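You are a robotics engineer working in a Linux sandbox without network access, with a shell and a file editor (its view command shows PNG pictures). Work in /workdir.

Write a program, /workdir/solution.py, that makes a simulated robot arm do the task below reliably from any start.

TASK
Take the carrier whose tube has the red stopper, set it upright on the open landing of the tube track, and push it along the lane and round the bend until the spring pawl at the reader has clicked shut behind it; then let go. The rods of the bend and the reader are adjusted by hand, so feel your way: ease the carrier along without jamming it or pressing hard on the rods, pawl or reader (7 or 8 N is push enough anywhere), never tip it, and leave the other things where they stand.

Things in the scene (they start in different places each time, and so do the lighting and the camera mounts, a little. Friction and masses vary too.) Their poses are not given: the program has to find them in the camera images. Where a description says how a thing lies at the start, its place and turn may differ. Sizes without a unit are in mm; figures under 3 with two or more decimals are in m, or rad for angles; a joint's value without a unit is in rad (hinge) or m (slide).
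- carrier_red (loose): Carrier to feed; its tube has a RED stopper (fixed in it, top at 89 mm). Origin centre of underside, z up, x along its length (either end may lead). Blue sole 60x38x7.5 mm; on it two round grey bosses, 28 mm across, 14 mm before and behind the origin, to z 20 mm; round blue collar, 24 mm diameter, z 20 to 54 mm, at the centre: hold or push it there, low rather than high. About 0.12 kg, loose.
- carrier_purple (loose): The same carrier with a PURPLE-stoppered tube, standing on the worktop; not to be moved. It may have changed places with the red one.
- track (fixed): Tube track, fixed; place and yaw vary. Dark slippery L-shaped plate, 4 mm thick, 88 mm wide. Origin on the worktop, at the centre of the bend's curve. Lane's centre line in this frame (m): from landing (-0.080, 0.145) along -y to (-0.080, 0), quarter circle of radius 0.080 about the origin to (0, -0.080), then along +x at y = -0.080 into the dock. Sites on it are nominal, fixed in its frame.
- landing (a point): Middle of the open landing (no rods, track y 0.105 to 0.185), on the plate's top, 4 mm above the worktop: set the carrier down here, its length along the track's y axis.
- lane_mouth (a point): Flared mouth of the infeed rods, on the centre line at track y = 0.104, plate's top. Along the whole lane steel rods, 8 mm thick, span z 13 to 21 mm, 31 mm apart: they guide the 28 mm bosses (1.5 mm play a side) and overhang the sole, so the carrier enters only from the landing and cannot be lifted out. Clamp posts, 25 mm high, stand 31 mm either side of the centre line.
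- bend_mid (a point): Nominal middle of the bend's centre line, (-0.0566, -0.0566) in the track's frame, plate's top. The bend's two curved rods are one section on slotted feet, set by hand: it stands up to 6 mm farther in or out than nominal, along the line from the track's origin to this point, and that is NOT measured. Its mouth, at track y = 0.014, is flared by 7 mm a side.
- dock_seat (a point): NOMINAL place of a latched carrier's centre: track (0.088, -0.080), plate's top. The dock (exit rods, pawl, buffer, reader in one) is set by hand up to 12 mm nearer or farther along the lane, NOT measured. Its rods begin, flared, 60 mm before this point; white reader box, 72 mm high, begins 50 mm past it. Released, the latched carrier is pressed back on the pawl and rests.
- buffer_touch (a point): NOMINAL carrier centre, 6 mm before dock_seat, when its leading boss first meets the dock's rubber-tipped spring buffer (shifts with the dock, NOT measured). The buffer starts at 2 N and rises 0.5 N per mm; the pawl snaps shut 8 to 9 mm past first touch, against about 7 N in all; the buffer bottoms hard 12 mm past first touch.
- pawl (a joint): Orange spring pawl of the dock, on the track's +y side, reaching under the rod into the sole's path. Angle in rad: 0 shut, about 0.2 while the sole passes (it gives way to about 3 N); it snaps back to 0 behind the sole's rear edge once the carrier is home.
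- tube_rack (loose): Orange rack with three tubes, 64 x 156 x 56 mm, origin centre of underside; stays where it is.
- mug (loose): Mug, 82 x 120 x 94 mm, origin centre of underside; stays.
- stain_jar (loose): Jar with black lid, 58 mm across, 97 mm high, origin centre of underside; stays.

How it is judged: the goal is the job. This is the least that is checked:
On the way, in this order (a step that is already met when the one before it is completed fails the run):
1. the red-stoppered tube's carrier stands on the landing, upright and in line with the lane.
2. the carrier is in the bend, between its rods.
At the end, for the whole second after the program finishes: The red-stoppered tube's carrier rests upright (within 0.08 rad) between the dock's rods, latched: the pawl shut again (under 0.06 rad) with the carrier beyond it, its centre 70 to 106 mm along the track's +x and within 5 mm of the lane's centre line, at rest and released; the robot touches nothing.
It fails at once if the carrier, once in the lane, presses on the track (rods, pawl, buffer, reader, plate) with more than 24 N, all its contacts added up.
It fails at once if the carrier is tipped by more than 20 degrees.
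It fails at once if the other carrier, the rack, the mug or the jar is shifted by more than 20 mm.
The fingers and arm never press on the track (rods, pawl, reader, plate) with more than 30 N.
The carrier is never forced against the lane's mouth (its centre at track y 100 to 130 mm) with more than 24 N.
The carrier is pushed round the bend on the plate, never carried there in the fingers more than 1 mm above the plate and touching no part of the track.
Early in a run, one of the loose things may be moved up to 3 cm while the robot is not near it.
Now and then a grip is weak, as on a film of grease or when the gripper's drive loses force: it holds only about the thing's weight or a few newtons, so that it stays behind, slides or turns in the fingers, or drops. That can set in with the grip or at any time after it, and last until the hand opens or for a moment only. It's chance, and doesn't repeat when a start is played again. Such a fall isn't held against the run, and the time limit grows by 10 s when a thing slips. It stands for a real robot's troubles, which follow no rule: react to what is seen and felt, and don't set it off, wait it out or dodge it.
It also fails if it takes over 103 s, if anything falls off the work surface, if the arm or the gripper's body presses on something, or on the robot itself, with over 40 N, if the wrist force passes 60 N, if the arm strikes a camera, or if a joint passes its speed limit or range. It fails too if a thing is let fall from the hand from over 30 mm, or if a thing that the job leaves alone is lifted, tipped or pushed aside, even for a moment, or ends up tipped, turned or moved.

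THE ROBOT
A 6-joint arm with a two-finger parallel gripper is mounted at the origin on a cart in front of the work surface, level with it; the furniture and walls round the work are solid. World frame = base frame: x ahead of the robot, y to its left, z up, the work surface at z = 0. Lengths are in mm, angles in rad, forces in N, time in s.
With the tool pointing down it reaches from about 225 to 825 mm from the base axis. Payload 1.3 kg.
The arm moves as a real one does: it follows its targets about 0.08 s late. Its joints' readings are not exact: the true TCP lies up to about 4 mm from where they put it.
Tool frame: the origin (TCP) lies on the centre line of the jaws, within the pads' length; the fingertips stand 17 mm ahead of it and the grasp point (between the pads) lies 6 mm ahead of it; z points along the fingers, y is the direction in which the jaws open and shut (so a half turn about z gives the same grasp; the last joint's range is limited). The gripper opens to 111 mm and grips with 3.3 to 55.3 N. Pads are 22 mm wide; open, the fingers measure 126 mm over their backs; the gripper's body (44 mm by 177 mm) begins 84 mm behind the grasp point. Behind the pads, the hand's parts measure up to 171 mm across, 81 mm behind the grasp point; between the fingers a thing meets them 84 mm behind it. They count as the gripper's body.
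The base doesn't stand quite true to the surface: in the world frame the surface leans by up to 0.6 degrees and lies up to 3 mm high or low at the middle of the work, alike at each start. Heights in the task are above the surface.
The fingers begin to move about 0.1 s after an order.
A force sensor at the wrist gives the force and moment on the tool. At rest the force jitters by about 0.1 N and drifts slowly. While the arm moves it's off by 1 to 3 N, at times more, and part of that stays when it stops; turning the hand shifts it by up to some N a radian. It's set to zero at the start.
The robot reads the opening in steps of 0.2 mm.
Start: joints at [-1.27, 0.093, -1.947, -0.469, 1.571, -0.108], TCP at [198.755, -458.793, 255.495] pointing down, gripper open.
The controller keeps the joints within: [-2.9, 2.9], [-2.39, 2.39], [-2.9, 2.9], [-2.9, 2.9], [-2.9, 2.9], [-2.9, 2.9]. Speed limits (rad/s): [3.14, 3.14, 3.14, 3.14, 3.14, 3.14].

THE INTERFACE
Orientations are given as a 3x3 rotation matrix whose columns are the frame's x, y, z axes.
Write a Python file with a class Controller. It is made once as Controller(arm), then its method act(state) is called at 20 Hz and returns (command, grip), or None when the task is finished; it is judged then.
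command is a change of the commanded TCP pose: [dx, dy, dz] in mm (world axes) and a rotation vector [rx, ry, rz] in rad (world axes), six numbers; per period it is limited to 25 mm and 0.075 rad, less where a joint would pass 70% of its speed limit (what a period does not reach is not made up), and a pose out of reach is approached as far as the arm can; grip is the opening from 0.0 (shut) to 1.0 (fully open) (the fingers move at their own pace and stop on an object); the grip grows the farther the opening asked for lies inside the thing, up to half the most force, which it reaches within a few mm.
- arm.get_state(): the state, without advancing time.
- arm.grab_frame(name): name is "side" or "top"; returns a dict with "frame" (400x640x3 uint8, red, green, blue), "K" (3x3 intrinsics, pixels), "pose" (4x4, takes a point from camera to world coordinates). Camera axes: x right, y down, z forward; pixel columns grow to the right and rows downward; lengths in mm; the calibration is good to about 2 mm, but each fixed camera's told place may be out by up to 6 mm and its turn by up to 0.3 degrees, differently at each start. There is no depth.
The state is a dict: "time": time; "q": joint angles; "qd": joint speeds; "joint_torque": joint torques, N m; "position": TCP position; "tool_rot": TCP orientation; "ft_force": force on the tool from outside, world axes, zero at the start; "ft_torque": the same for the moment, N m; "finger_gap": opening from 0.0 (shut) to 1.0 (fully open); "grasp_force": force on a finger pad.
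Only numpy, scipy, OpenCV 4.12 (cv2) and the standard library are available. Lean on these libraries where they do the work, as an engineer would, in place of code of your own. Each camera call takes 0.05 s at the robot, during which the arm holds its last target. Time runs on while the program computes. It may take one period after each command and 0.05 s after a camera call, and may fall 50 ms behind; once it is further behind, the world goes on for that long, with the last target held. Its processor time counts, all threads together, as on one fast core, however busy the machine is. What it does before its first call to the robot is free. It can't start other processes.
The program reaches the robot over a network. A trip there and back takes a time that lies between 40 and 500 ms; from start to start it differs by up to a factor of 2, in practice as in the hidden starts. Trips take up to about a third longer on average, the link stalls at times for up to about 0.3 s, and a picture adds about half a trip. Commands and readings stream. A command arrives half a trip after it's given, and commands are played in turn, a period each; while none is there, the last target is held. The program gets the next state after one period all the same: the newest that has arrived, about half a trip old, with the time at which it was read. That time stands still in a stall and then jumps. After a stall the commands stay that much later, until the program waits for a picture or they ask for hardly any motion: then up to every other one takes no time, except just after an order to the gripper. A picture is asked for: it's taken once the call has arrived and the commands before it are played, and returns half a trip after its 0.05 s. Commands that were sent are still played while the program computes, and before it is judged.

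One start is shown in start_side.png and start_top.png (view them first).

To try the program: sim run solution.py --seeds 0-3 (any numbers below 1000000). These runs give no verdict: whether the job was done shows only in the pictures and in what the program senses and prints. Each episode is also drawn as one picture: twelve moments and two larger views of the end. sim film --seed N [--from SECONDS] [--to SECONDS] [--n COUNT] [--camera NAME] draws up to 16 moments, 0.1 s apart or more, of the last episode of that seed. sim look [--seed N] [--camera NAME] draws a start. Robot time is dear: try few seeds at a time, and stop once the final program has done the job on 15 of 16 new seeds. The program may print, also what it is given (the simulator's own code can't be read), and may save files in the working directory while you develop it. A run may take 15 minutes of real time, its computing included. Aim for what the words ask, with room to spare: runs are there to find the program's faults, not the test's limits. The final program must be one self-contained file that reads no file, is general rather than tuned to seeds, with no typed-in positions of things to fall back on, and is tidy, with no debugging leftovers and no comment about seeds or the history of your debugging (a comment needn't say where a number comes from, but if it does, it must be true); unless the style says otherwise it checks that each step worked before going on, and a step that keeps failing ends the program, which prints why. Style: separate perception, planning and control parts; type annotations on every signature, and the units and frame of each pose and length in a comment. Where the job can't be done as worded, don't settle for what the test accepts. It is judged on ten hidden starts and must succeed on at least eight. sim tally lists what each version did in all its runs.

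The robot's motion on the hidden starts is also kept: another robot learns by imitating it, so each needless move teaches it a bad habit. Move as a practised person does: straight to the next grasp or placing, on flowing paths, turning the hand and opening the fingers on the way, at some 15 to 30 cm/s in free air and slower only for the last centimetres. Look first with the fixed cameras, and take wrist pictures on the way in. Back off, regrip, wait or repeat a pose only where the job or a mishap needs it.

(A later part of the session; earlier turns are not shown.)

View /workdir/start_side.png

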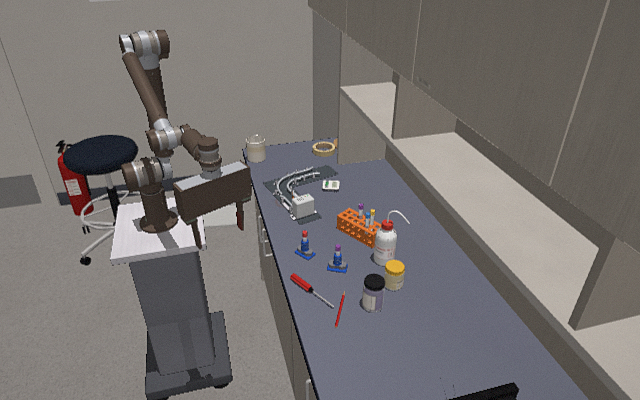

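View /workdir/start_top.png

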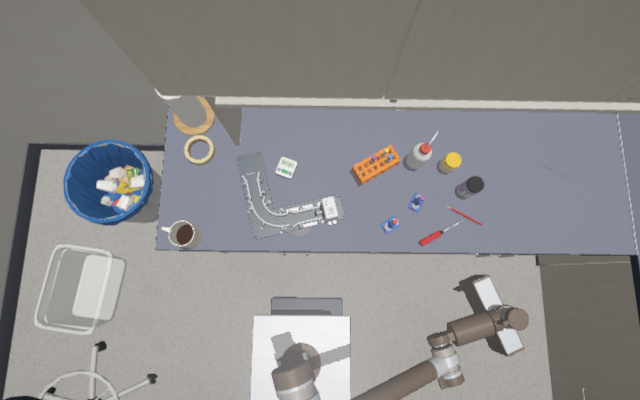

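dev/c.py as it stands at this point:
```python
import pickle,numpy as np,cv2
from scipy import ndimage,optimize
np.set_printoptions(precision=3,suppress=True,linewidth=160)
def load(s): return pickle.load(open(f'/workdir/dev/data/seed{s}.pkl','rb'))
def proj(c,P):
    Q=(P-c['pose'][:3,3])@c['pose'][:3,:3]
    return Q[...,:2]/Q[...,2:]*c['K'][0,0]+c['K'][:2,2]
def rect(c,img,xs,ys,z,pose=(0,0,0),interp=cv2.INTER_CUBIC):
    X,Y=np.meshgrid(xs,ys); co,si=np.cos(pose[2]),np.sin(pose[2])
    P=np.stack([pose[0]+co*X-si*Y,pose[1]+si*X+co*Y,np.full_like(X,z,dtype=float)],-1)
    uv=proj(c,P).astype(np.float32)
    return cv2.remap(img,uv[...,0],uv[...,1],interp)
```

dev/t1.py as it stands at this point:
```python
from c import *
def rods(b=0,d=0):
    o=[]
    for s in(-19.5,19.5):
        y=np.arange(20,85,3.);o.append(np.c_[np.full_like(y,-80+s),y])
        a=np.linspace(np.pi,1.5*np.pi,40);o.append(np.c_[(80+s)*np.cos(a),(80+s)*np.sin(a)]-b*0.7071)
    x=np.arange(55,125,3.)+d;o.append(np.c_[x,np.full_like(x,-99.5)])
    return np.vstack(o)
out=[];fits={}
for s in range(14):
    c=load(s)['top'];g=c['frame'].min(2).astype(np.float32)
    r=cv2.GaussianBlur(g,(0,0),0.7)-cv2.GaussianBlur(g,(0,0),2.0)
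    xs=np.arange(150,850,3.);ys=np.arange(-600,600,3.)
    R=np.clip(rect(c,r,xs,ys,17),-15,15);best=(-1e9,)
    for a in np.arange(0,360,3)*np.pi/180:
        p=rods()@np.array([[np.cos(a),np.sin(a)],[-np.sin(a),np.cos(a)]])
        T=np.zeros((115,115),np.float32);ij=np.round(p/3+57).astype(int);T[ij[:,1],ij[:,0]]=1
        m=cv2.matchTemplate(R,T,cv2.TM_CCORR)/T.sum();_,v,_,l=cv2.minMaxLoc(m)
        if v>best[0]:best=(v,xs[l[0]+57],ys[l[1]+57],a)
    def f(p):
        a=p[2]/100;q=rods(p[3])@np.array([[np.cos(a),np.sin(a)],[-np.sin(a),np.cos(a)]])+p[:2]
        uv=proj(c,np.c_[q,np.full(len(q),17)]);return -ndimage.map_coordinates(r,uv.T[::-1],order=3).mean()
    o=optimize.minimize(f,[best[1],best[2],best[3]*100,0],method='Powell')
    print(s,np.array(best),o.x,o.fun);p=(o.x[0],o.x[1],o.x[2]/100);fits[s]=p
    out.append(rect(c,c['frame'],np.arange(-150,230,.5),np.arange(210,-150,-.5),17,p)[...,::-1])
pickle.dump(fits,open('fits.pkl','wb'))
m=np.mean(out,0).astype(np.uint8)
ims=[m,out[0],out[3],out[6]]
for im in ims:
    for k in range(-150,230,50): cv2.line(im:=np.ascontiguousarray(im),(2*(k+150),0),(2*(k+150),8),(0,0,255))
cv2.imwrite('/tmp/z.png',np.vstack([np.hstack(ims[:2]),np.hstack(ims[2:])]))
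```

```bash
cd /workdir; cat > solution.py <<'E'
"""Feed the red-stoppered carrier along the tube track until the pawl latches it.

The carrier is gripped across its collar and set down on the landing. The open hand then
turns into line with the lane and pushes the collar with the inside of one finger, so the
carrier stands free on the plate and the rods steer it. The latching is done by feel.

Units: mm, rad, N and s; px in pictures. Frames:
  world    the robot's base frame, as the joint readings have it; z up
  tool     origin at the TCP, z along the fingers, y along the jaws' travel
  track    origin on the worktop at the centre of the bend's curve; z up
  carrier  origin at the centre of the underside, x along its length; z up
A pose is [x, y, z (mm), yaw of the x axis (rad)] in the world frame. The hand points down.
"""
from typing import Any, Callable, Generator, NamedTuple, Optional, Sequence

import cv2
import numpy as np
from scipy import ndimage, optimize

Array = np.ndarray
State = dict[str, Any]
Command = tuple[Array, float]
Steps = Generator[Command, None, Any]

# Robot (mm unless noted).
PERIOD = 0.05                                            # s
START_POSE = np.array([198.755, -458.793, 255.495, -1.162])  # commanded hand pose at the start
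MAX_GAP = 111.0
FINGERTIP = 17.0                                         # tool z
FINGER_HALF_WIDTH, FINGER_THICKNESS = 11.0, 7.5          # along tool x, along tool y
BODY_HALF = np.array([22.0, 88.5])                       # hand's body, along tool x and y
BODY_FRONT, BODY_BACK = -78.0, -161.0                    # tool z
BACK_PLATE_HALF = np.array([20.6, 84.3])                 # white plate on the body's back

# Carrier (mm, carrier frame).
COLLAR_RADIUS, COLLAR_TOP = 12.0, 54.0
BOSS_OFFSET = 14.0
STOPPER_MIDDLE, STOPPER_TOP = 81.0, 89.0

# Track (mm, track frame); a station is a length along the lane, counted from the landing.
PLATE_TOP, ROD_HEIGHT = 4.0, 17.0
ROD_OFFSET = 19.5                                        # rod's axis from the centre line
BEND_RADIUS = 80.0
BEND_START = 145.0                                       # station
BEND_END = BEND_START + BEND_RADIUS * np.pi / 2          # station
NOMINAL_TOUCH = BEND_END + 82.0                          # station where the buffer is met
OUTWARD = -np.sqrt([0.5, 0.5])                           # direction in which the bend is adjusted


class TaskError(Exception):
    """A step has failed for good."""


def unit(angle: float) -> Array:
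    """Horizontal unit vector at `angle` (rad) from the x axis."""
    return np.array([np.cos(angle), np.sin(angle), 0.0])


def placed(points: Array, pose: Array) -> Array:
    """World points (mm) of `points` (mm) given in an upright frame at `pose`."""
    axes = np.array([unit(pose[3]), unit(pose[3] + np.pi / 2), [0.0, 0.0, 1.0]])
    return points @ axes + pose[:3]


def wrap_half_turn(angle: float) -> float:
    """The angle (rad) within a quarter turn of zero that differs by whole half turns."""
    return (angle + np.pi / 2) % np.pi - np.pi / 2


def box(low: Sequence[float], high: Sequence[float]) -> Array:
    """Corners (mm) of the box between two opposite corners (mm)."""
    return np.stack(np.meshgrid(*zip(low, high)), -1).reshape(-1, 3).astype(float)


def cylinder(x: float, radius: float, bottom: float, top: float) -> Array:
    """Rim points (mm) of an upright cylinder whose axis is at (x, 0); all in mm."""
    angles = np.linspace(0, 2 * np.pi, 16, endpoint=False)
    return np.array([(x + radius * np.cos(a), radius * np.sin(a), z)
                     for a in angles for z in (bottom, top)])


def centre_line(stations: Array) -> tuple[Array, Array]:
    """The nominal lane at `stations` (mm): xy (mm) and heading (rad), track frame."""
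    turn = np.clip((stations - BEND_START) / BEND_RADIUS, 0, np.pi / 2)
    x = -BEND_RADIUS * np.cos(turn) + np.maximum(stations - BEND_END, 0)
    y = -BEND_RADIUS * np.sin(turn) + np.maximum(BEND_START - stations, 0)
    return np.column_stack([x, y]), turn - np.pi / 2


# ======================================================================== perception

class View(NamedTuple):
    """One picture with its camera model."""
    image: Array    # red, green, blue
    K: Array        # px
    pose: Array     # camera to world, mm
    shift: Array    # px, added to every projection: the local calibration

    def project(self, points: Array) -> Array:
        """Pixels of world points (mm)."""
        local = (points - self.pose[:3, 3]) @ self.pose[:3, :3]
        return (local / local[..., 2:]) @ self.K[:2].T + self.shift

    def ray(self, pixels: Array) -> Array:
        """World directions of the lines of sight through `pixels`."""
        flat = (pixels - self.shift - self.K[:2, 2]) / np.diag(self.K)[:2]
        return flat @ self.pose[:3, :2].T + self.pose[:3, 2]

    def on_plane(self, pixels: Array, z: float) -> Array:
        """World points (mm) seen at `pixels` if they lie at world height `z` (mm)."""
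        rays = self.ray(pixels)
        return self.pose[:3, 3] + rays * (z - self.pose[2, 3]) / rays[..., 2:]


class Views(NamedTuple):
    """The pictures of both fixed cameras."""
    top: View
    side: View


class Track(NamedTuple):
    """The track as the uncalibrated top camera sees it."""
    pose: Array     # of the track frame
    bend: float     # mm, the bend's shift outward
    dock: float     # mm, the dock's shift along the lane


def take_pictures(arm: Any) -> Views:
    """Grab both cameras."""
    grabs = [arm.grab_frame(name) for name in Views._fields]
    return Views(*(View(np.asarray(g["frame"], np.float32), np.asarray(g["K"]),
                        np.asarray(g["pose"]), np.zeros(2)) for g in grabs))


def sample(image: Array, pixels: Array) -> Array:
    """Interpolated values of `image` at `pixels`, an array of shape (rows, columns, 2)."""
    return cv2.remap(image, pixels.astype(np.float32), None, cv2.INTER_CUBIC)


def ridges(view: View) -> Array:
    """Image that is high on thin bright lines, such as the rods."""
    white = view.image.min(axis=2)
    response = cv2.GaussianBlur(white, (0, 0), 0.8) - cv2.GaussianBlur(white, (0, 0), 2.0)
    return 25 * np.tanh(response / 25)


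def gradients(view: View) -> Array:
    """Brightness gradient per pixel along columns and rows."""
    grey = cv2.GaussianBlur(view.image.mean(axis=2), (0, 0), 0.7)
    return np.dstack([cv2.Sobel(grey, -1, 1, 0), cv2.Sobel(grey, -1, 0, 1)]) / 8


def edge_strength(slopes: Array, pixels: Array, normals: Array) -> Array:
    """Per row of `pixels`, how clearly the picture brightens along `normals` there."""
    across = (sample(slopes, pixels) * normals).sum(axis=-1)
    return np.sqrt(np.maximum(across, 0) + 1).mean(axis=-1)


def project_edges(view: View, edges: Array) -> tuple[Array, Array]:
    """Pixels along `edges`, and the image normals there that point to the brighter side.

    An edge is its two ends and a point on its brighter side, all in the world (mm).
    """
    pixels, normals = [], []
    for start, end, bright in view.project(edges):
        count = max(3, int(np.linalg.norm(end - start)))
        normal = (end - start)[::-1] * [1, -1] / np.linalg.norm(end - start)
        pixels.append(np.linspace(start, end, count + 2)[1:-1])
        normals.append(np.tile(normal * np.sign(normal @ (bright - start)), (count, 1)))
    return np.vstack(pixels), np.vstack(normals)


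def rod_axes(first: float, last: float, flare: Sequence[float], sides: Sequence[int]) -> Array:
    """Points (mm, track frame) on the rods between two stations (mm).

    `flare` is the length and the widening of the mouth (mm); side +1 is the inner rod.
    """
    stations = np.arange(first, last, 3.0)
    xy, heading = centre_line(stations)
    offset = ROD_OFFSET + np.interp(stations - first, [0, flare[0]], [flare[1], 0])
    inward = np.column_stack([-np.sin(heading), np.cos(heading)]) * offset[:, None]
    points = np.vstack([xy + side * inward for side in sides])
    return np.column_stack([points, np.full(len(points), ROD_HEIGHT)])


INFEED_RODS = rod_axes(41.0, 124.0, (24.0, 10.0), (-1, 1))
BEND_RODS = rod_axes(131.0, BEND_END + 12.0, (18.0, 7.0), (-1, 1))
DOCK_ROD = rod_axes(BEND_END + 28.0, BEND_END + 120.0, (20.0, 9.0), (-1,))
READER_LID = np.array([[138.0, -114.0, 72.0], [180.0, -114.0, 72.0],     # mm, track frame
                       [180.0, -46.0, 72.0], [138.0, -46.0, 72.0]])


def rod_points(track: Track) -> Array:
    """World points (mm) on the axes of the rods that stand out against the plate."""
    return placed(np.vstack([INFEED_RODS, BEND_RODS + [*track.bend * OUTWARD, 0],
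                             DOCK_ROD + [track.dock, 0, 0]]), track.pose)


def rough_track_pose(top: View, ridge: Array) -> Array:
    """Track pose to a few mm, by matching the rods' pattern anywhere in reach, at any yaw."""
    cell, half = 4.0, 42                                 # mm; cells to the pattern's edge
    xs, ys = np.arange(100, 950, cell), np.arange(-800, 800, cell)   # mm, world
    plane = np.stack(np.meshgrid(xs, ys, [ROD_HEIGHT]), -1)[:, :, 0]
    plan = sample(np.clip(ridge, -12, 12), top.project(plane))
    best = (-np.inf, np.zeros(4))
    for yaw in np.radians(np.arange(0, 360, 4)):
        rods = rod_points(Track(np.array([0, 0, 0, yaw]), 0.0, 0.0))
        cells = np.round(rods / cell).astype(int) + half
        pattern = np.zeros((2 * half + 1, 2 * half + 1), np.float32)
        np.add.at(pattern, (cells[:, 1], cells[:, 0]), 1.0)
        _, score, _, (i, j) = cv2.minMaxLoc(cv2.matchTemplate(plan, pattern, cv2.TM_CCORR))
        if score > best[0]:
            best = (score, np.array([xs[i + half], ys[j + half], 0.0, yaw]))
    return best[1]


def dock_shift(top: View, pose: Array) -> float:
    """The dock's shift (mm) along the lane, from the ends of the reader's white lid."""
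    centre = READER_LID.mean(axis=0)
    ends = np.array([[READER_LID[3], READER_LID[0], centre], [READER_LID[1], READER_LID[2], centre]])
    pixels, normals = project_edges(top, placed(ends, pose))
    shifts = np.arange(-16, 16.1, 0.25)
    lids = top.project(placed(centre + np.outer(shifts, [1, 0, 0]), pose))
    moves = lids - top.project(placed(centre, pose))
    return float(shifts[edge_strength(gradients(top), pixels + moves[:, None], normals).argmax()])


def find_track(top: View) -> Track:
    """Fit the track's pose and its two hand adjustments to the top picture."""
    ridge = ridges(top)
    spline = ndimage.spline_filter(ridge)
    rough = rough_track_pose(top, ridge)

    def track_of(p: Array) -> Track:
        return Track(rough + [p[0], p[1], 0, p[2] / 100], p[3], p[4])

    def cost(p: Array) -> float:
        pixels = top.project(rod_points(track_of(p)))
        return -ndimage.map_coordinates(spline, pixels.T[::-1], prefilter=False).mean()

    dock = dock_shift(top, rough)
    starts = [np.array([*placed(np.append(-bend * OUTWARD, 0), rough)[:2] - rough[:2], turn, bend, dock])
              for bend in (-4.0, 0.0, 4.0) for turn in (-3.0, 3.0)]
    best = min((optimize.minimize(cost, p, method="L-BFGS-B", options={"ftol": 1e-5})
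                for p in starts), key=lambda fit: fit.fun)
    if -best.fun < 7.0:
        raise TaskError("the track is not to be seen")
    track = track_of(best.x)
    return track._replace(dock=dock_shift(top, track.pose))


def locate_landing(track: Track, views: Views) -> Array:
    """The landing's world point (mm), by triangulating the infeed rods in calibrated views."""
    told = views.top._replace(shift=np.zeros(2))
    rods = told.project(placed(INFEED_RODS, track.pose))
    grounds = np.arange(-12, 12.1, 0.25)                 # mm, world heights of the worktop
    trials = np.array([views.top.on_plane(rods, z + ROD_HEIGHT) for z in grounds])
    ground = grounds[sample(ridges(views.side), views.side.project(trials)).mean(axis=1).argmax()]
    return views.top.on_plane(told.project(seen_landing(track)), ground + PLATE_TOP)


def seen_landing(track: Track) -> Array:
    """The landing's world point (mm) according to the uncalibrated top camera."""
    return placed(np.array([-BEND_RADIUS, BEND_START, PLATE_TOP]), track.pose)


def from_tool(points: Array, state: State) -> Array:
    """World points (mm) of `points` (mm) in the tool frame."""
    return points @ np.asarray(state["tool_rot"]).T + state["position"]


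def back_plate_edges() -> Array:
    """Edges (mm, tool frame) of the hand's white back plate, away from the wrist."""
    (x, y), z = BACK_PLATE_HALF, BODY_BACK
    sides = [[(i * x, j * 45, z), (i * x, j * y, z), (0, 0, z)] for i in (-1, 1) for j in (-1, 1)]
    return np.array(sides + [[(-x, j * y, z), (x, j * y, z), (0, 0, z)] for j in (-1, 1)])


def body_edges(eye: Array) -> Array:
    """Edges (mm, tool frame) round the dark faces of the hand's body as seen from `eye` (mm)."""
    x, y = BODY_HALF * np.sign(eye[:2])
    edges = [[(*start, z), (x, y, z), (*start, z + beyond)]
             for z, beyond in ((BODY_BACK, -10), (BODY_FRONT, 10)) for start in ((x, -y), (-x, y))]
    edges += [[(i * x, -i * y, BODY_BACK), (i * x, -i * y, BODY_FRONT),
               (1.2 * i * x, -1.2 * i * y, BODY_BACK)] for i in (-1, 1)]
    return np.array(edges)


def hand_shift(view: View, edges: Array) -> Array:
    """How far (px) the hand's `edges` (mm, world) appear from where they are projected."""
    pixels, normals = project_edges(view, edges)
    slopes, shift = gradients(view), np.zeros(2)
    for reach, step in ((7.0, 0.5), (0.5, 0.05)):
        steps = np.arange(-reach, reach + step / 2, step)
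        trials = shift + np.stack(np.meshgrid(steps, steps), -1).reshape(-1, 2)
        strength = edge_strength(slopes, pixels + trials[:, None], normals)
        shift = trials[strength.argmax()]
    if strength.max() < 3.0:
        raise TaskError("the hand is not to be seen where the joints put it")
    return shift


def calibrate(views: Views, state: State) -> Views:
    """Make both cameras agree with the joint readings in the hand's neighbourhood."""
    eye = (views.side.pose[:3, 3] - state["position"]) @ np.asarray(state["tool_rot"])
    return Views(*(view._replace(shift=hand_shift(view, from_tool(edges, state)))
                   for view, edges in zip(views, (back_plate_edges(), body_edges(eye)))))


def calibrated_like(views: Views, model: Views) -> Views:
    """`views` with the calibration of `model`."""
    return Views(*(view._replace(shift=other.shift) for view, other in zip(views, model)))


def hand_solids(state: State) -> list[Array]:
    """Corners (mm, world) of the hand's body and of both fingers."""
    inner = state["finger_gap"] * MAX_GAP / 2
    fingers = [box((-FINGER_HALF_WIDTH, side * inner, BODY_FRONT),
                   (FINGER_HALF_WIDTH, side * (inner + FINGER_THICKNESS), FINGERTIP)) for side in (-1, 1)]
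    body = box((*-BODY_HALF, BODY_BACK), (*BODY_HALF, BODY_FRONT))
    return [from_tool(solid, state) for solid in (body, *fingers)]


# The carrier's convex parts from the bottom up (mm, carrier frame), each with the number of its
# paint: sole, grey, collar, stopper. PAINT_TINTS is how much bluer than the worktop those look.
CARRIER_PARTS = [(box((-30, -19, 0), (30, 19, 7.5)), 0),
                 (cylinder(-BOSS_OFFSET, 14, 7.5, 20), 1), (cylinder(BOSS_OFFSET, 14, 7.5, 20), 1),
                 (cylinder(0, COLLAR_RADIUS, 20, COLLAR_TOP), 2), (cylinder(0, 6.5, COLLAR_TOP, 73), 1),
                 (cylinder(0, 8, 73, STOPPER_TOP), 3)]
PAINT_TINTS = np.array([1.0, -0.15, 1.0, -1.2])
MIN_LIKENESS = 0.6


class CarrierPatch:
    """The part of a picture round a supposed carrier, for comparing with drawings of one."""
    FINENESS = 6    # drawing pixels per picture pixel

    def __init__(self, view: View, pose: Array, blockers: Sequence[Array] = ()) -> None:
        """`blockers` are convex solids (mm, world) whose pixels are to be ignored."""
        self.view = view
        hull = placed(np.vstack([cylinder(0, 42, 0, 20), cylinder(0, 16, 20, STOPPER_TOP + 6)]), pose)
        pixels = view.project(hull)
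        self.corner = np.floor(pixels.min(axis=0)).astype(int)
        self.size = tuple(np.ceil(pixels.max(axis=0)).astype(int) - self.corner + 1)
        colours = cv2.getRectSubPix(view.image, self.size, tuple(self.corner + (np.array(self.size) - 1) / 2))
        cover = self.draw([(hull, 0)] + [(solid, 1) for solid in blockers])
        self.used = (cover[..., 0] > 0.5) & (cover[..., 1] < 0.1)
        self.tint = ((colours[..., 2] - colours[..., 0]) / (colours.sum(axis=2) + 40))[self.used]

    def draw(self, solids: Sequence[tuple[Array, int]]) -> Array:
        """Each paint's share of each pixel when convex solids (mm, world) are drawn in turn."""
        canvas = np.zeros((self.size[1] * self.FINENESS, self.size[0] * self.FINENESS, 4), np.uint8)
        for points, paint in solids:
            fine = (self.view.project(points) - self.corner + 0.5) * self.FINENESS - 0.5
            outline = cv2.convexHull(np.round(fine * 16).astype(np.int32))
            cv2.fillConvexPoly(canvas, outline, [255 * (i == paint) for i in range(4)], shift=4)
        cover = cv2.resize(canvas, self.size, interpolation=cv2.INTER_AREA) / 255.0
        return cv2.GaussianBlur(cover, (0, 0), 0.55)

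    def paints(self, pose: Array) -> Array:
        """Each paint's share of each used pixel with the carrier at `pose`."""
        return self.draw([(placed(part, pose), paint) for part, paint in CARRIER_PARTS])[self.used]

    def likeness(self, pose: Array) -> float:
        """Correlation of the picture with the red-stoppered carrier standing at `pose`."""
        drawing = self.paints(pose) @ PAINT_TINTS
        if drawing.size < 20 or drawing.std() == 0 or self.tint.std() == 0:
            return 0.0
        return float(np.corrcoef(drawing, self.tint)[0, 1])

    def misfit(self, pose: Array) -> Array:
        """Tint errors left with the carrier at `pose` and the best-fitting paints."""
        basis = np.column_stack([self.paints(pose), np.ones(len(self.tint))])
        return basis @ np.linalg.lstsq(basis, self.tint, rcond=None)[0] - self.tint


def fit_carrier(patches: Sequence[CarrierPatch], guess: Array, firmness: Sequence[float]) -> Array:
    """Refine a carrier pose; `firmness` (tint per mm) holds x, y and z near the guess."""
    scale = np.array([1, 1, 1, 0.04])                    # mm, mm, mm, rad per step

    def residuals(p: Array) -> Array:
        return np.concatenate([patch.misfit(guess + p * scale) for patch in patches])

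    def jacobian(p: Array) -> Array:
        slopes = np.column_stack([(residuals(p + d) - residuals(p - d)) / 1.5 for d in 0.75 * np.eye(4)])
        return np.vstack([slopes, np.diag([*firmness, 0.0])[:3]])

    fit = optimize.least_squares(lambda p: np.append(residuals(p), p[:3] * firmness), np.zeros(4),
                                 jacobian, loss="soft_l1", f_scale=0.06, max_nfev=7, xtol=0.02)
    return guess + fit.x * scale


def red_blobs(view: View, least: int, most: int) -> Array:
    """Centres (px) of the red spots whose area (px) lies between `least` and `most`."""
    red, green, blue = np.moveaxis(view.image, 2, 0)
    mask = (red > 1.7 * green) & (red > 1.6 * blue) & (red - green > 45) & (green - blue < 0.13 * red)
    _, _, stats, centres = cv2.connectedComponentsWithStats(mask.astype(np.uint8))
    areas = stats[1:, cv2.CC_STAT_AREA]
    return centres[1:][(areas >= least) & (areas <= most)]


def find_carrier(view: View, ground: float, wanted: Callable[[Array], bool],
                 blockers: Sequence[Array] = ()) -> Optional[Array]:
    """Pose of the red-stoppered carrier upright at world height `ground` (mm), from one view.

    Only places (mm, world) that are `wanted` are tried.
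    """
    best = (MIN_LIKENESS - 0.15, None)
    for stopper in view.on_plane(red_blobs(view, 5, 90), ground + STOPPER_MIDDLE):
        if wanted(stopper):
            poses = [np.array([*stopper[:2], ground, yaw]) for yaw in np.arange(8) * np.pi / 8]
            patch = CarrierPatch(view, poses[0], blockers)
            best = max([best] + [(patch.likeness(pose), pose) for pose in poses], key=lambda b: b[0])
    if best[1] is None:
        return None
    patch = CarrierPatch(view, best[1], blockers)
    pose = fit_carrier([patch], best[1], (0.0, 0.0, 1.0))
    return pose if patch.likeness(pose) > MIN_LIKENESS else None


def triangulate_carrier(views: Views, seen: Array) -> Array:
    """Carrier pose from both calibrated views; `seen` is its pose in the uncalibrated top view."""
    pixel = views.top._replace(shift=np.zeros(2)).project(seen[:3])
    poses = [np.append(views.top.on_plane(pixel, z), seen[3]) for z in np.arange(-12, 12.1, 2)]
    guess = max(poses, key=CarrierPatch(views.side, poses[len(poses) // 2]).likeness)
    return fit_carrier([CarrierPatch(view, guess) for view in views], guess, (0.0, 0.0, 0.01))


def carrier_move(before: View, after: View, pose: Array, state: State) -> Optional[Array]:
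    """How the carrier at `pose` has moved (mm, rad) between two side views; None if it is gone."""
    def nearby(point: Array) -> bool:
        return np.linalg.norm(point[:2] - pose[:2]) < 55

    hand = hand_solids(state)
    new = find_carrier(after, pose[2], nearby, hand)
    if new is None:
        return None
    move = new - fit_carrier([CarrierPatch(before, pose, hand)], pose, (0.0, 0.0, 1.0))
    move[2:] = 0.0, wrap_half_turn(move[3])
    return move if np.linalg.norm(move[:2]) > 3.0 or abs(move[3]) > 0.15 else np.zeros(4)


def held_carrier(side: View, state: State, expected: Array) -> Optional[Array]:
    """Pose of the carrier in the hand, which may have slid down from the `expected` pose."""
    hand = hand_solids(state)
    poses = [expected - [0, 0, slide, 0] for slide in np.arange(-9, 64, 3)]
    guess = max(poses, key=lambda pose: CarrierPatch(side, pose, hand).likeness(pose))
    patch = CarrierPatch(side, guess, hand)
    guess = max((guess + [0, 0, 0, turn] for turn in np.arange(-4, 4) * np.pi / 8), key=patch.likeness)
    pose = fit_carrier([patch], guess, (0.05, 0.05, 0.0))
    return pose if patch.likeness(pose) > MIN_LIKENESS else None


def tall_caps(views: Views) -> list[Array]:
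    """World points (mm) of red bottle caps, which stand high enough to meet the hand's body."""
    caps, heights = [], np.arange(105.0, 200.0, 2.0)
    for pixel in red_blobs(views.top, 45, 200):
        column = np.array([views.top.on_plane(pixel, z) for z in heights])
        for other in red_blobs(views.side, 60, 400):
            miss = np.linalg.norm(views.side.project(column) - other, axis=1)
            if miss.min() < 6:
                caps.append(column[miss.argmin()])
    return caps


# ========================================================================== planning

TIP_HEIGHT = 26.5       # mm, fingertips above the carrier's underside: just over the bosses
HOVER_HEIGHT = 122.0    # mm, TCP above the carrier's underside: fingertips over the stopper
CARRY_HEIGHT = 115.0    # mm, carrier's underside above the worktop: over all that is on the way
LANDING_HOVER = 35.0    # mm, carrier's underside above the landing while it is looked at
MAX_SLIDE = STOPPER_TOP - TIP_HEIGHT    # mm that the carrier can slide and still be held
GRASP_GAP, PUSH_GAP = 46.0, 34.0        # mm between the pads
TRAVEL_SPEED, LIFT_SPEED, LOWER_SPEED = 280.0, 200.0, 150.0   # mm/s
TURN_SPEED = 1.3        # rad/s


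class Leg(NamedTuple):
    """A straight piece of motion with soft ends; legs that overlap in time add up to a curve."""
    change: Array       # of the hand's pose
    start: float        # s
    duration: float     # s

    @property
    def end(self) -> float:
        """Time (s) at which the leg is done."""
        return self.start + self.duration

    def share(self, time: float) -> float:
        """Part of the change that is done at `time` (s)."""
        ramp = min(0.4, self.duration / 2)
        t = min(max(time - self.start, 0.0), self.duration)
        nearest = min(t, self.duration - t)              # s from the nearer end
        ramping = min(nearest, ramp)
        done = (nearest - ramping / 2 - ramp / (2 * np.pi) * np.sin(np.pi * ramping / ramp))
        done /= self.duration - ramp
        return done if t <= self.duration / 2 else 1 - done

    def time_of(self, share: float) -> float:
        """Time (s) at which `share` of the change is done."""
        times = np.linspace(self.start, self.end, 60)
        return float(np.interp(share, [self.share(t) for t in times], times))


def leg(change: Sequence[float], speed: float, start: float = 0.0) -> Leg:
    """The leg for a change of pose at no more than `speed` (mm/s), beginning at `start` (s)."""
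    cruise = max(np.linalg.norm(change[:3]) / speed, abs(change[3]) / TURN_SPEED, 0.02)
    return Leg(np.asarray(change, float), start, cruise + min(0.4, np.sqrt(0.4 * cruise)))


def arch(start: Array, goal: Array, top: float, straight_up: float) -> list[Leg]:
    """Legs between two hand poses by way of world height `top` (mm).

    The first `straight_up` mm are vertical, and the way down begins 130 mm short of the goal.
    """
    rise = max(top - start[2], 0.0)
    up = leg([0, 0, rise, 0], LIFT_SPEED)
    over = leg((goal - start) * [1, 1, 0, 1], TRAVEL_SPEED,
               up.time_of(straight_up / rise) if rise > 1 else 0.0)
    distance = max(np.linalg.norm(over.change[:2]), 130.0)
    down = leg([0, 0, goal[2] - start[2] - rise, 0], LOWER_SPEED,
               max(over.time_of(1 - 130 / distance), up.end))
    return [up, over, down._replace(duration=max(down.duration, over.end - down.start))]


def landing_yaw(track: Track) -> float:
    """Hand yaw (rad) over the landing: jaws across the lane, the last joint near mid-range.

    Held that way the hand's long body keeps clear of whatever stands behind the landing.
    """
    landing = seen_landing(track)
    bearing = np.arctan2(landing[1], landing[0])
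    return bearing + wrap_half_turn(track.pose[3] + np.pi / 2 - bearing)


def grasp_yaw(carrier: Array, caps: Sequence[Array], between: float) -> float:
    """Hand yaw (rad) near `between` (rad) with the jaws across the carrier.

    The collar is round, so the hand is turned from there as far as tall things demand.
    """
    def clearance(yaw: float) -> float:
        axes = np.array([unit(yaw), unit(yaw + np.pi / 2)])
        gaps = [np.linalg.norm(np.maximum(abs(axes @ (cap - carrier[:3])) - BODY_HALF, 0)) for cap in caps]
        return min(gaps + [32.0])                        # mm from a cap's axis that are enough

    across = between + wrap_half_turn(carrier[3] - between)
    return max((across + turn for turn in sorted(np.arange(-8, 9) * 0.1, key=abs)), key=clearance)


class Site(NamedTuple):
    """A place where the top camera has been compared with the arm."""
    seen: Array     # mm, world point on the worktop according to the camera
    actual: Array   # mm, the same point according to the arm


class Lane:
    """The way of the carrier's centre from the landing to the dock, in the world frame."""

    def __init__(self, track: Track, landing: Site, pick: Site, start_yaw: float) -> None:
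        """`start_yaw` (rad) is the hand's yaw with its jaws across the lane at the landing."""
        self.stations = np.arange(-40.0, NOMINAL_TOUCH + 80.0)       # mm
        self.touch = NOMINAL_TOUCH + track.dock                      # mm, station
        xy, heading = centre_line(self.stations)
        in_bend = np.interp(self.stations, [BEND_START - 20, BEND_START + 5, BEND_END + 14,
                                            BEND_END + 48 + track.dock], [0, 1, 1, 0])
        xy = xy + np.outer(in_bend * track.bend, OUTWARD)
        xy = ndimage.uniform_filter1d(xy, int(3 * BOSS_OFFSET), axis=0, mode="nearest")
        seen = placed(np.column_stack([xy, np.full(len(xy), PLATE_TOP)]), track.pose)
        span = (pick.seen - landing.seen)[:2]
        share = np.clip((seen - landing.seen)[:, :2] @ span / (span @ span), 0, 1)[:, None]
        self.points = seen + (1 - share) * (landing.actual - landing.seen) + share * (pick.actual - pick.seen)
        self.turns = ndimage.uniform_filter1d(heading + np.pi / 2, int(2 * BOSS_OFFSET), mode="nearest")
        self.start_heading = track.pose[3] - np.pi / 2               # rad
        self.start_yaw = start_yaw - np.pi / 2                       # rad, hand in line with the lane

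    def ahead(self, station: float) -> Array:
        """World direction of the lane at `station` (mm)."""
        return unit(self.start_heading + np.interp(station, self.stations, self.turns))

    def hand_pose(self, station: float, gap: float) -> Array:
        """Hand pose that puts the rear pad against the collar of a carrier at `station` (mm)."""
        centre = np.array([np.interp(station, self.stations, axis) for axis in self.points.T])
        tcp = centre + self.ahead(station) * (gap / 2 - COLLAR_RADIUS) + [0, 0, TIP_HEIGHT + FINGERTIP]
        return np.append(tcp, self.start_yaw + np.interp(station, self.stations, self.turns))

    def station_of(self, state: State, near: float) -> float:
        """Station (mm) that the rear pad has reached, given a station `near` (mm) to it."""
        for _ in range(2):
            tcp = self.hand_pose(near, state["finger_gap"] * MAX_GAP)[:3]
            near += float((state["position"] - tcp) @ self.ahead(near))
        return near

    @staticmethod
    def gap(station: float) -> float:
        """Opening (mm) at `station` (mm): wide at first, so the hand is ahead of the carrier."""
        return float(np.interp(station, [0, 100], [MAX_GAP, PUSH_GAP]))

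    def speed(self, station: float) -> float:
        """Pushing speed (mm/s) at `station` (mm): less where the carrier enters a pair of rods."""
        marks = [55, 75, BEND_START - 45, BEND_START - 25, BEND_START + 10, BEND_START + 30,
                 BEND_END - 25, BEND_END, self.touch - 20, self.touch - 4]
        return float(np.interp(station, marks, [28, 45, 45, 28, 28, 45, 45, 25, 25, 8]))


# =========================================================================== control

ATTEMPTS = 4
TOUCH_FORCE, BUMP_FORCE, JAM_FORCE = 2.5, 7.0, 8.0       # N
COLLAR_GAPS = (21.5, 27.0)      # mm between the pads when they hold the collar
EMPTY_GAP = 7.0                 # mm; with less the pads hold nothing


class Hand:
    """The commanded pose and opening, the newest readings, and the basic motions."""

    def __init__(self) -> None:
        self.pose = START_POSE.copy()    # commanded
        self.opening = MAX_GAP           # mm, commanded
        self.state: State = {}

    @property
    def gap(self) -> float:
        """Measured opening (mm)."""
        return self.state["finger_gap"] * MAX_GAP

    @property
    def position(self) -> Array:
        """Measured TCP position (mm, world)."""
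        return np.asarray(self.state["position"])

    @property
    def force(self) -> Array:
        """Measured force on the tool (N, world)."""
        return np.asarray(self.state["ft_force"])

    def command(self, pose: Array) -> Command:
        """One period's command toward a hand pose, within what the arm accepts."""
        step = pose - self.pose
        step = step / max(1.0, np.linalg.norm(step[:3]) / 24.0, abs(step[3]) / 0.072)
        self.pose = self.pose + step
        return np.array([*step[:3], 0.0, 0.0, step[3]]), self.opening / MAX_GAP

    def hold(self, seconds: float, until: Callable[[], bool] = lambda: False) -> Steps:
        """Keep still for `seconds` or until a condition is met; returns whether it was."""
        for _ in range(round(seconds / PERIOD)):
            if until():
                return True
            yield self.command(self.pose)
        return until()

    def follow(self, legs: Sequence[Leg], stop: Callable[[], bool] = lambda: False) -> Steps:
        """Run through `legs`, braking if `stop` comes true; returns whether all went well."""
        origin, time, rate = self.pose.copy(), 0.0, 1.0
        while time < max(piece.end for piece in legs) and rate > 0:
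            if rate < 1 or stop():
                rate -= 0.25
            time += rate * PERIOD
            yield self.command(origin + sum(piece.change * piece.share(time) for piece in legs))
        return rate == 1

    def move(self, pose: Array, speed: float, stop: Callable[[], bool] = lambda: False) -> Steps:
        """Go straight to a hand pose at `speed` (mm/s); returns whether it was not stopped."""
        return (yield from self.follow([leg(pose - self.pose, speed)], stop))

    def rise_to(self, z: float) -> Steps:
        """Go straight up to world height `z` (mm) if the TCP is below it."""
        if z > self.pose[2]:
            yield from self.move(np.array([*self.pose[:2], z, self.pose[3]]), LIFT_SPEED)

    def feel_down(self, lowest: float, rest_force: Array) -> Steps:
        """Sink until something is felt or to world height `lowest` (mm); returns whether felt.

        The target stays within 3 mm of the newest reading, which bounds the force on a late link.
        """
        while (self.force - rest_force)[2] < TOUCH_FORCE:
            if self.position[2] < lowest:
                return False
            yield self.command(self.pose - [0, 0, np.clip(self.pose[2] - self.position[2] + 3, 0, 0.55), 0])
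        yield self.command(np.array([*self.pose[:2], self.position[2], self.pose[3]]))
        return True

    def open_to(self, gap: float) -> Steps:
        """Open the fingers toward `gap` (mm) and wait until they are clear of the collar."""
        self.opening = gap
        if not (yield from self.hold(2.0, lambda: self.gap > COLLAR_GAPS[1])):
            raise TaskError("the fingers do not open")


class Controller:
    """Runs the job as one sequence of steps, one command per call."""

    def __init__(self, arm: Any) -> None:
        self.arm = arm
        self.hand = Hand()
        self.steps = self.job()

    def act(self, state: State) -> Optional[Command]:
        """The next command, or None when the job is done or given up."""
        self.hand.state = state
        try:
            return next(self.steps, None)
        except TaskError as error:
            print(f"Giving up: {error}.")
            return None

    def job(self) -> Steps:
        """The whole task."""
        first = take_pictures(self.arm)
        track = find_track(first.top)
        lane = yield from self.bring_to_landing(track, first)
        yield from self.turn_into_lane(lane)
        yield from self.push_to_dock(lane)

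    def look_at_hand(self) -> Steps:
        """Let the arm settle and return views that are calibrated on the hand."""
        yield from self.hand.hold(0.15)
        views = take_pictures(self.arm)
        self.hand.state = self.arm.get_state()
        return calibrate(views, self.hand.state)

    def look_afresh(self) -> Steps:
        """Draw the hand back from over the worktop and return the views."""
        hand = self.hand
        hand.opening = GRASP_GAP
        back = np.array([*hand.pose[:2] * 280 / np.linalg.norm(hand.pose[:2]), 200.0, hand.pose[3]])
        yield from hand.follow(arch(hand.pose, back, back[2], max(HOVER_HEIGHT - hand.pose[2], 0)))
        yield from hand.hold(0.15)
        return take_pictures(self.arm)

    def bring_to_landing(self, track: Track, first: Views) -> Steps:
        """Pick the carrier and stand it on the landing, starting over if it slips; returns the lane."""
        hand, views, pick = self.hand, first, None
        for _ in range(ATTEMPTS):
            seen = find_carrier(views.top, 0.0, lambda point: 225 < np.linalg.norm(point[:2]) < 825)
            if seen is None:
                raise TaskError("no upright carrier with a red stopper is to be seen")
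            site, carrier = yield from self.hover_over(seen, views, landing_yaw(track))
            pick = pick or site
            if carrier is not None:
                if (yield from self.grasp(carrier, views)):
                    lane = yield from self.carry_and_set_down(carrier, track, first, pick)
                    if lane is not None:
                        return lane
                if np.linalg.norm(hand.pose[:2] - carrier[:2]) < 40:
                    continue
            views = yield from self.look_afresh()
        raise TaskError(f"the carrier did not reach the landing in {ATTEMPTS} attempts")

    def hover_over(self, seen: Array, views: Views, final_yaw: float) -> Steps:
        """Go above the carrier `seen` in `views` and look again.

        Returns the calibration site and the carrier's present pose, which is None if it is gone.
        """
        hand = self.hand
        hand.opening = GRASP_GAP
        yaw = grasp_yaw(seen, tall_caps(views), (hand.pose[3] + final_yaw) / 2)
        hover = np.array([*seen[:2], HOVER_HEIGHT, yaw])
        if hand.pose[2] < HOVER_HEIGHT:
            yield from hand.follow(arch(hand.pose, hover, HOVER_HEIGHT, HOVER_HEIGHT - hand.pose[2]))
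        else:
            yield from hand.move(hover, TRAVEL_SPEED)
        now = yield from self.look_at_hand()
        before = calibrated_like(views, now)
        carrier = triangulate_carrier(before, seen)
        move = carrier_move(before.side, now.side, carrier, hand.state)
        if move is None or move.any():
            print("The carrier has been moved.")
        return Site(seen[:3], carrier[:3]), None if move is None else carrier + move

    def grasp(self, carrier: Array, views: Views) -> Steps:
        """Come down round the carrier at its pose and grip the collar; returns whether it is held."""
        hand = self.hand
        rest_force = hand.force
        goal = np.array([*carrier[:2], carrier[2] + TIP_HEIGHT + FINGERTIP,
                         grasp_yaw(carrier, tall_caps(views), hand.pose[3])])
        over = leg((goal - hand.pose) * [1, 1, 0, 1], LOWER_SPEED)
        aside = np.linalg.norm(over.change[:2]) > 9 or abs(over.change[3]) > 0.3
        down = leg((goal - hand.pose) * [0, 0, 1, 0], LOWER_SPEED, max(over.end - 0.25, 0) if aside else 0)
        if not (yield from hand.follow([over, down], lambda: (hand.force - rest_force)[2] > BUMP_FORCE)):
            print("The fingers met something on the way down.")
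            return False
        hand.opening = 0.0
        yield from hand.hold(1.5, lambda: hand.state["grasp_force"] > 10 or hand.gap < COLLAR_GAPS[0])
        if COLLAR_GAPS[0] < hand.gap < COLLAR_GAPS[1]:
            return True
        print("The fingers missed the collar.")
        yield from hand.open_to(GRASP_GAP)
        return False

    def carry_and_set_down(self, carrier: Array, track: Track, first: Views, pick: Site) -> Steps:
        """Take the gripped carrier from its pose to the landing; returns the lane, or None if lost."""
        hand = self.hand
        hang = TIP_HEIGHT + FINGERTIP                    # mm from the TCP down to the underside
        skew = wrap_half_turn(carrier[3] - hand.pose[3])  # rad, carrier's yaw in the hand
        yaw = landing_yaw(track)
        hover = np.append(seen_landing(track) + pick.actual - pick.seen + [0, 0, LANDING_HOVER + hang], yaw - skew)
        top = carrier[2] + CARRY_HEIGHT + hang
        rest_force = hand.force
        if not (yield from hand.follow(arch(hand.pose, hover, top, MAX_SLIDE + 5),
                                       lambda: hand.gap < COLLAR_GAPS[0])):
            print("The carrier slipped.")
            yield from hand.hold(0.4)
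            if hand.gap < EMPTY_GAP:
                return None
            if np.linalg.norm(hand.pose[:2] - carrier[:2]) < 10:
                yield from hand.feel_down(carrier[2] + COLLAR_TOP + FINGERTIP, rest_force)
                yield from hand.open_to(GRASP_GAP)
                return None
            hover[2] += MAX_SLIDE - LANDING_HOVER / 2
            if not (yield from hand.follow(arch(hand.pose, hover, top + MAX_SLIDE / 2, 20.0),
                                           lambda: hand.gap < EMPTY_GAP)):
                return None

        now = yield from self.look_at_hand()
        landing = locate_landing(track, calibrated_like(first, now))
        held = held_carrier(now.side, hand.state, np.append(hand.position - [0, 0, hang], yaw))
        if held is None or hand.gap < EMPTY_GAP:
            if hand.gap < EMPTY_GAP:
                print("The carrier dropped.")
                return None
            raise TaskError("what the fingers hold does not look like the upright carrier")
        hang = hand.position[2] - held[2]
        twist = wrap_half_turn(held[3] - yaw)
        goal = np.append(landing + [0, 0, hang + 4], hand.pose[3] - (twist if abs(twist) > 0.15 else 0))
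        rest_force = hand.force
        yield from hand.move(goal, LOWER_SPEED / 2, lambda: (hand.force - rest_force)[2] > BUMP_FORCE)
        if not (yield from hand.feel_down(goal[2] - 14, rest_force)) or hand.gap < EMPTY_GAP:
            raise TaskError("the carrier does not come to stand on the landing")
        landing[2] = np.clip(hand.position[2] - hang, landing[2] - 2, landing[2] + 2)
        yield from hand.open_to(GRASP_GAP)
        plate = np.array([0, 0, PLATE_TOP])
        return Lane(track, Site(seen_landing(track) - plate, landing - plate), pick, yaw)

    def turn_into_lane(self, lane: Lane) -> Steps:
        """Turn the opening hand round the collar until one finger stands just behind it."""
        hand = self.hand
        origin = hand.pose.copy()
        change = lane.hand_pose(-4.0, MAX_GAP) - origin
        turn = leg(change * [0, 0, 0, 1], LOWER_SPEED)
        shift = Leg(change * [1, 1, 1, 0], 0.1 * turn.duration, 0.7 * turn.duration)
        for time in np.arange(PERIOD, turn.end + PERIOD, PERIOD):
            hand.opening = GRASP_GAP + (MAX_GAP - GRASP_GAP) * shift.share(time + 0.1)
            yield hand.command(origin + sum(piece.change * piece.share(time) for piece in (turn, shift)))

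    def push_to_dock(self, lane: Lane) -> Steps:
        """Push the carrier along the lane."""
        hand = self.hand
        station, speed = -4.0, 0.0
        rest_force = hand.force
        self.lane = lane
        while station < lane.touch + 14:
            push = -(hand.force - rest_force) @ lane.ahead(station)
            if push > 8.5:
                break
            want = lane.speed(station) if station < lane.touch else 4.0
            speed = min(want, speed + 6)
            station += speed * PERIOD
            hand.opening = lane.gap(station)
            self.station = station
            yield hand.command(lane.hand_pose(station, hand.opening))
        yield from hand.hold(0.5)
        for _ in range(60):
            station -= 0.2
            self.station = station
            yield hand.command(lane.hand_pose(station, hand.opening))
        yield from hand.hold(0.5)
        yield from hand.rise_to(HOVER_HEIGHT)
E
cat > dev/t3.py <<'E'
import sys,time; sys.path.insert(0,'/workdir')
from c import *
import solution as S
cv2.setNumThreads(1)
def V(d): return S.Views(*(S.View(d[n]['frame'].astype(np.float32),d[n]['K'],d[n]['pose'],np.zeros(2)) for n in('top','side')))
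if __name__=='__main__':
  out=[]
  for s in range(14):
    d=load(s);v=V(d);t=time.process_time();tr=S.find_track(v.top);t1=time.process_time()
    c=S.find_carrier(v.top,0,lambda p:225<np.linalg.norm(p[:2])<825);t2=time.process_time()
    cs=S.find_carrier(v.side,0,lambda p:np.linalg.norm(p[:2]-c[:2])<55)
    cal=S.calibrate(v,d['state']);t3=time.process_time();ct=S.triangulate_carrier(cal,c);t4=time.process_time()
    sc=S.sample(S.ridges(v.top),v.top.project(S.rod_points(tr))[None]).mean()
    print(s,tr.pose,'%.1f %.1f sc %.1f'%(tr.bend,tr.dock,sc),c,'%.2f'%S.CarrierPatch(v.top,c).likeness(c),cs-c,'%.2f'%S.CarrierPatch(v.side,cs).likeness(cs),ct-c,np.array(S.tall_caps(v)).round(),'t %.2f %.2f %.2f'%(t1-t,t2-t1,t4-t3))
    im=rect(d['top'],d['top']['frame'][...,::-1],np.arange(-150,230,.8),np.arange(210,-150,-.8),17,tr.pose[[0,1,3]])
    P=np.vstack([S.rod_points(tr),v.top.on_plane(v.top.project(S.placed(S.READER_LID+[tr.dock,0,0],tr.pose)),17)])-tr.pose[:3]
    for p in P:
        x,y=p@S.unit(tr.pose[3]),p@S.unit(tr.pose[3]+np.pi/2);cv2.circle(im,(int((x+150)/.8*16),int((210-y)/.8*16)),16,(0,0,255),-1,cv2.LINE_AA,4)
    out.append(im)
  cv2.imwrite('/tmp/z.png',np.vstack([np.hstack(out[i:i+4]) for i in(0,4,8)]))
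E
cd dev; python3 t3.py
```

View /tmp/z.png

```text
0 [543.709  80.133   0.      5.07 ] 5.4 12.5 sc 20.0 [ 424.63  -122.496   -0.003    1.245] 0.96 [-7.286 -3.575 -0.003  0.02 ] 0.91 [ -0.194   5.504 -22.751  -0.006] [[ 668. -433.  131.]] t 0.95 0.37 0.18
1 [504.761 102.626   0.      5.163] -2.0 -1.5 sc 19.7 [ 474.288 -291.239   -0.002    2.539] 0.96 [  5.513 -21.063   0.005  -0.123] 0.85 [  7.487  -7.516 -21.336  -0.008] [[ 650. -402.  119.]] t 0.80 0.43 0.18
2 [511.027  46.309   0.      5.163] -4.0 2.0 sc 21.7 [ 495.61  -244.708    0.001    0.581] 0.96 [-2.276  4.919  0.168  0.051] 0.93 [ -1.459   3.955 -19.92    0.009] [[ 677. -427.  137.]] t 0.97 0.44 0.16
3 [500.427  90.662   0.      4.841] -2.6 -1.2 sc 14.9 [ 458.404 -320.034   -0.004    0.108] 0.97 [ 0.789 -6.001 -0.003 -0.014] 0.87 [  2.717  10.889 -24.309   0.01 ] [[ 529. -397.  129.]] t 0.92 0.40 0.19
4 [495.912  62.985   0.      5.153] 1.2 -5.5 sc 19.0 [ 484.684 -424.453   -0.004    0.27 ] 0.94 [  2.988 -10.603  -0.001  -0.003] 0.90 [ 11.034  -4.567 -17.135  -0.007] [[ 676. -398.  125.]] t 1.16 0.44 0.15
5 [516.764  13.382   0.      4.892] -5.1 -3.2 sc 16.7 [ 473.128 -330.96    -0.001    1.469] 0.94 [-0.76  -0.377 -0.018 -0.012] 0.89 [  6.359  -1.419 -20.096  -0.017] [[ 659. -446.  133.]] t 1.12 0.44 0.16
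6 [499.08   64.708   0.      5.183] 0.7 10.0 sc 18.0 [ 513.877 -405.256   -0.003    0.277] 0.94 [2.856 3.335 0.009 0.001] 0.90 [  2.019   6.102 -22.718   0.009] [[ 660. -402.  135.]] t 1.29 0.45 0.20
7 [514.864 136.636   0.      4.874] -2.3 11.8 sc 17.1 [ 486.907 -337.158   -0.004    0.043] 0.95 [-7.17  -1.194  0.001 -0.017] 0.89 [  2.172   2.775 -21.35   -0.001] [[ 673. -422.  133.]] t 1.07 0.42 0.25
8 [502.964  97.795   0.      5.094] 4.5 -0.5 sc 19.6 [ 541.625 -383.857   -0.       0.209] 0.95 [  0.431 -11.721  -0.008  -0.03 ] 0.90 [  6.609   5.157 -24.101   0.001] [[ 674. -433.  125.]] t 1.23 0.44 0.22
9 [535.166 113.662   0.      5.094] 4.9 -2.8 sc 19.4 [ 502.48  -233.029   -0.001    2.047] 0.96 [-13.796  -1.138   0.001  -0.045] 0.91 [ -4.819  -0.672 -16.766  -0.01 ] [[ 645. -401.  133.]] t 1.25 0.39 0.14
10 [500.006  40.461   0.      5.165] -2.2 -0.8 sc 16.1 [ 465.429 -359.831   -0.005    0.614] 0.96 [-1.679  2.547  0.002  0.041] 0.84 [  3.228  -1.937 -22.207  -0.006] [[ 586. -549.  133.]] t 0.93 0.43 0.18
11 [526.039  51.267   0.      5.086] -2.6 7.2 sc 23.3 [ 466.119 -335.498    0.001    0.285] 0.96 [ 8.207  1.906 -0.011  0.033] 0.93 [ 13.149   3.618 -22.568   0.004] [[ 628. -395.  135.]] t 0.97 0.44 0.22
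12 [507.439  36.882   0.      4.849] -1.6 -5.5 sc 18.9 [ 580.789 -352.27    -0.       2.228] 0.96 [-5.792 -5.117  0.125  0.036] 0.76 [  6.541  -3.995 -18.253   0.019] [[ 668. -430.  131.]] t 1.17 0.42 0.18
13 [513.075  60.87    0.      4.883] -4.9 13.0 sc 18.0 [ 501.551 -251.956   -0.004    1.216] 0.98 [-8.075 -4.661 -0.012 -0.101] 0.82 [  1.412   1.445 -24.382  -0.025] [[ 541. -385.  131.]] t 1.28 0.37 0.24
```

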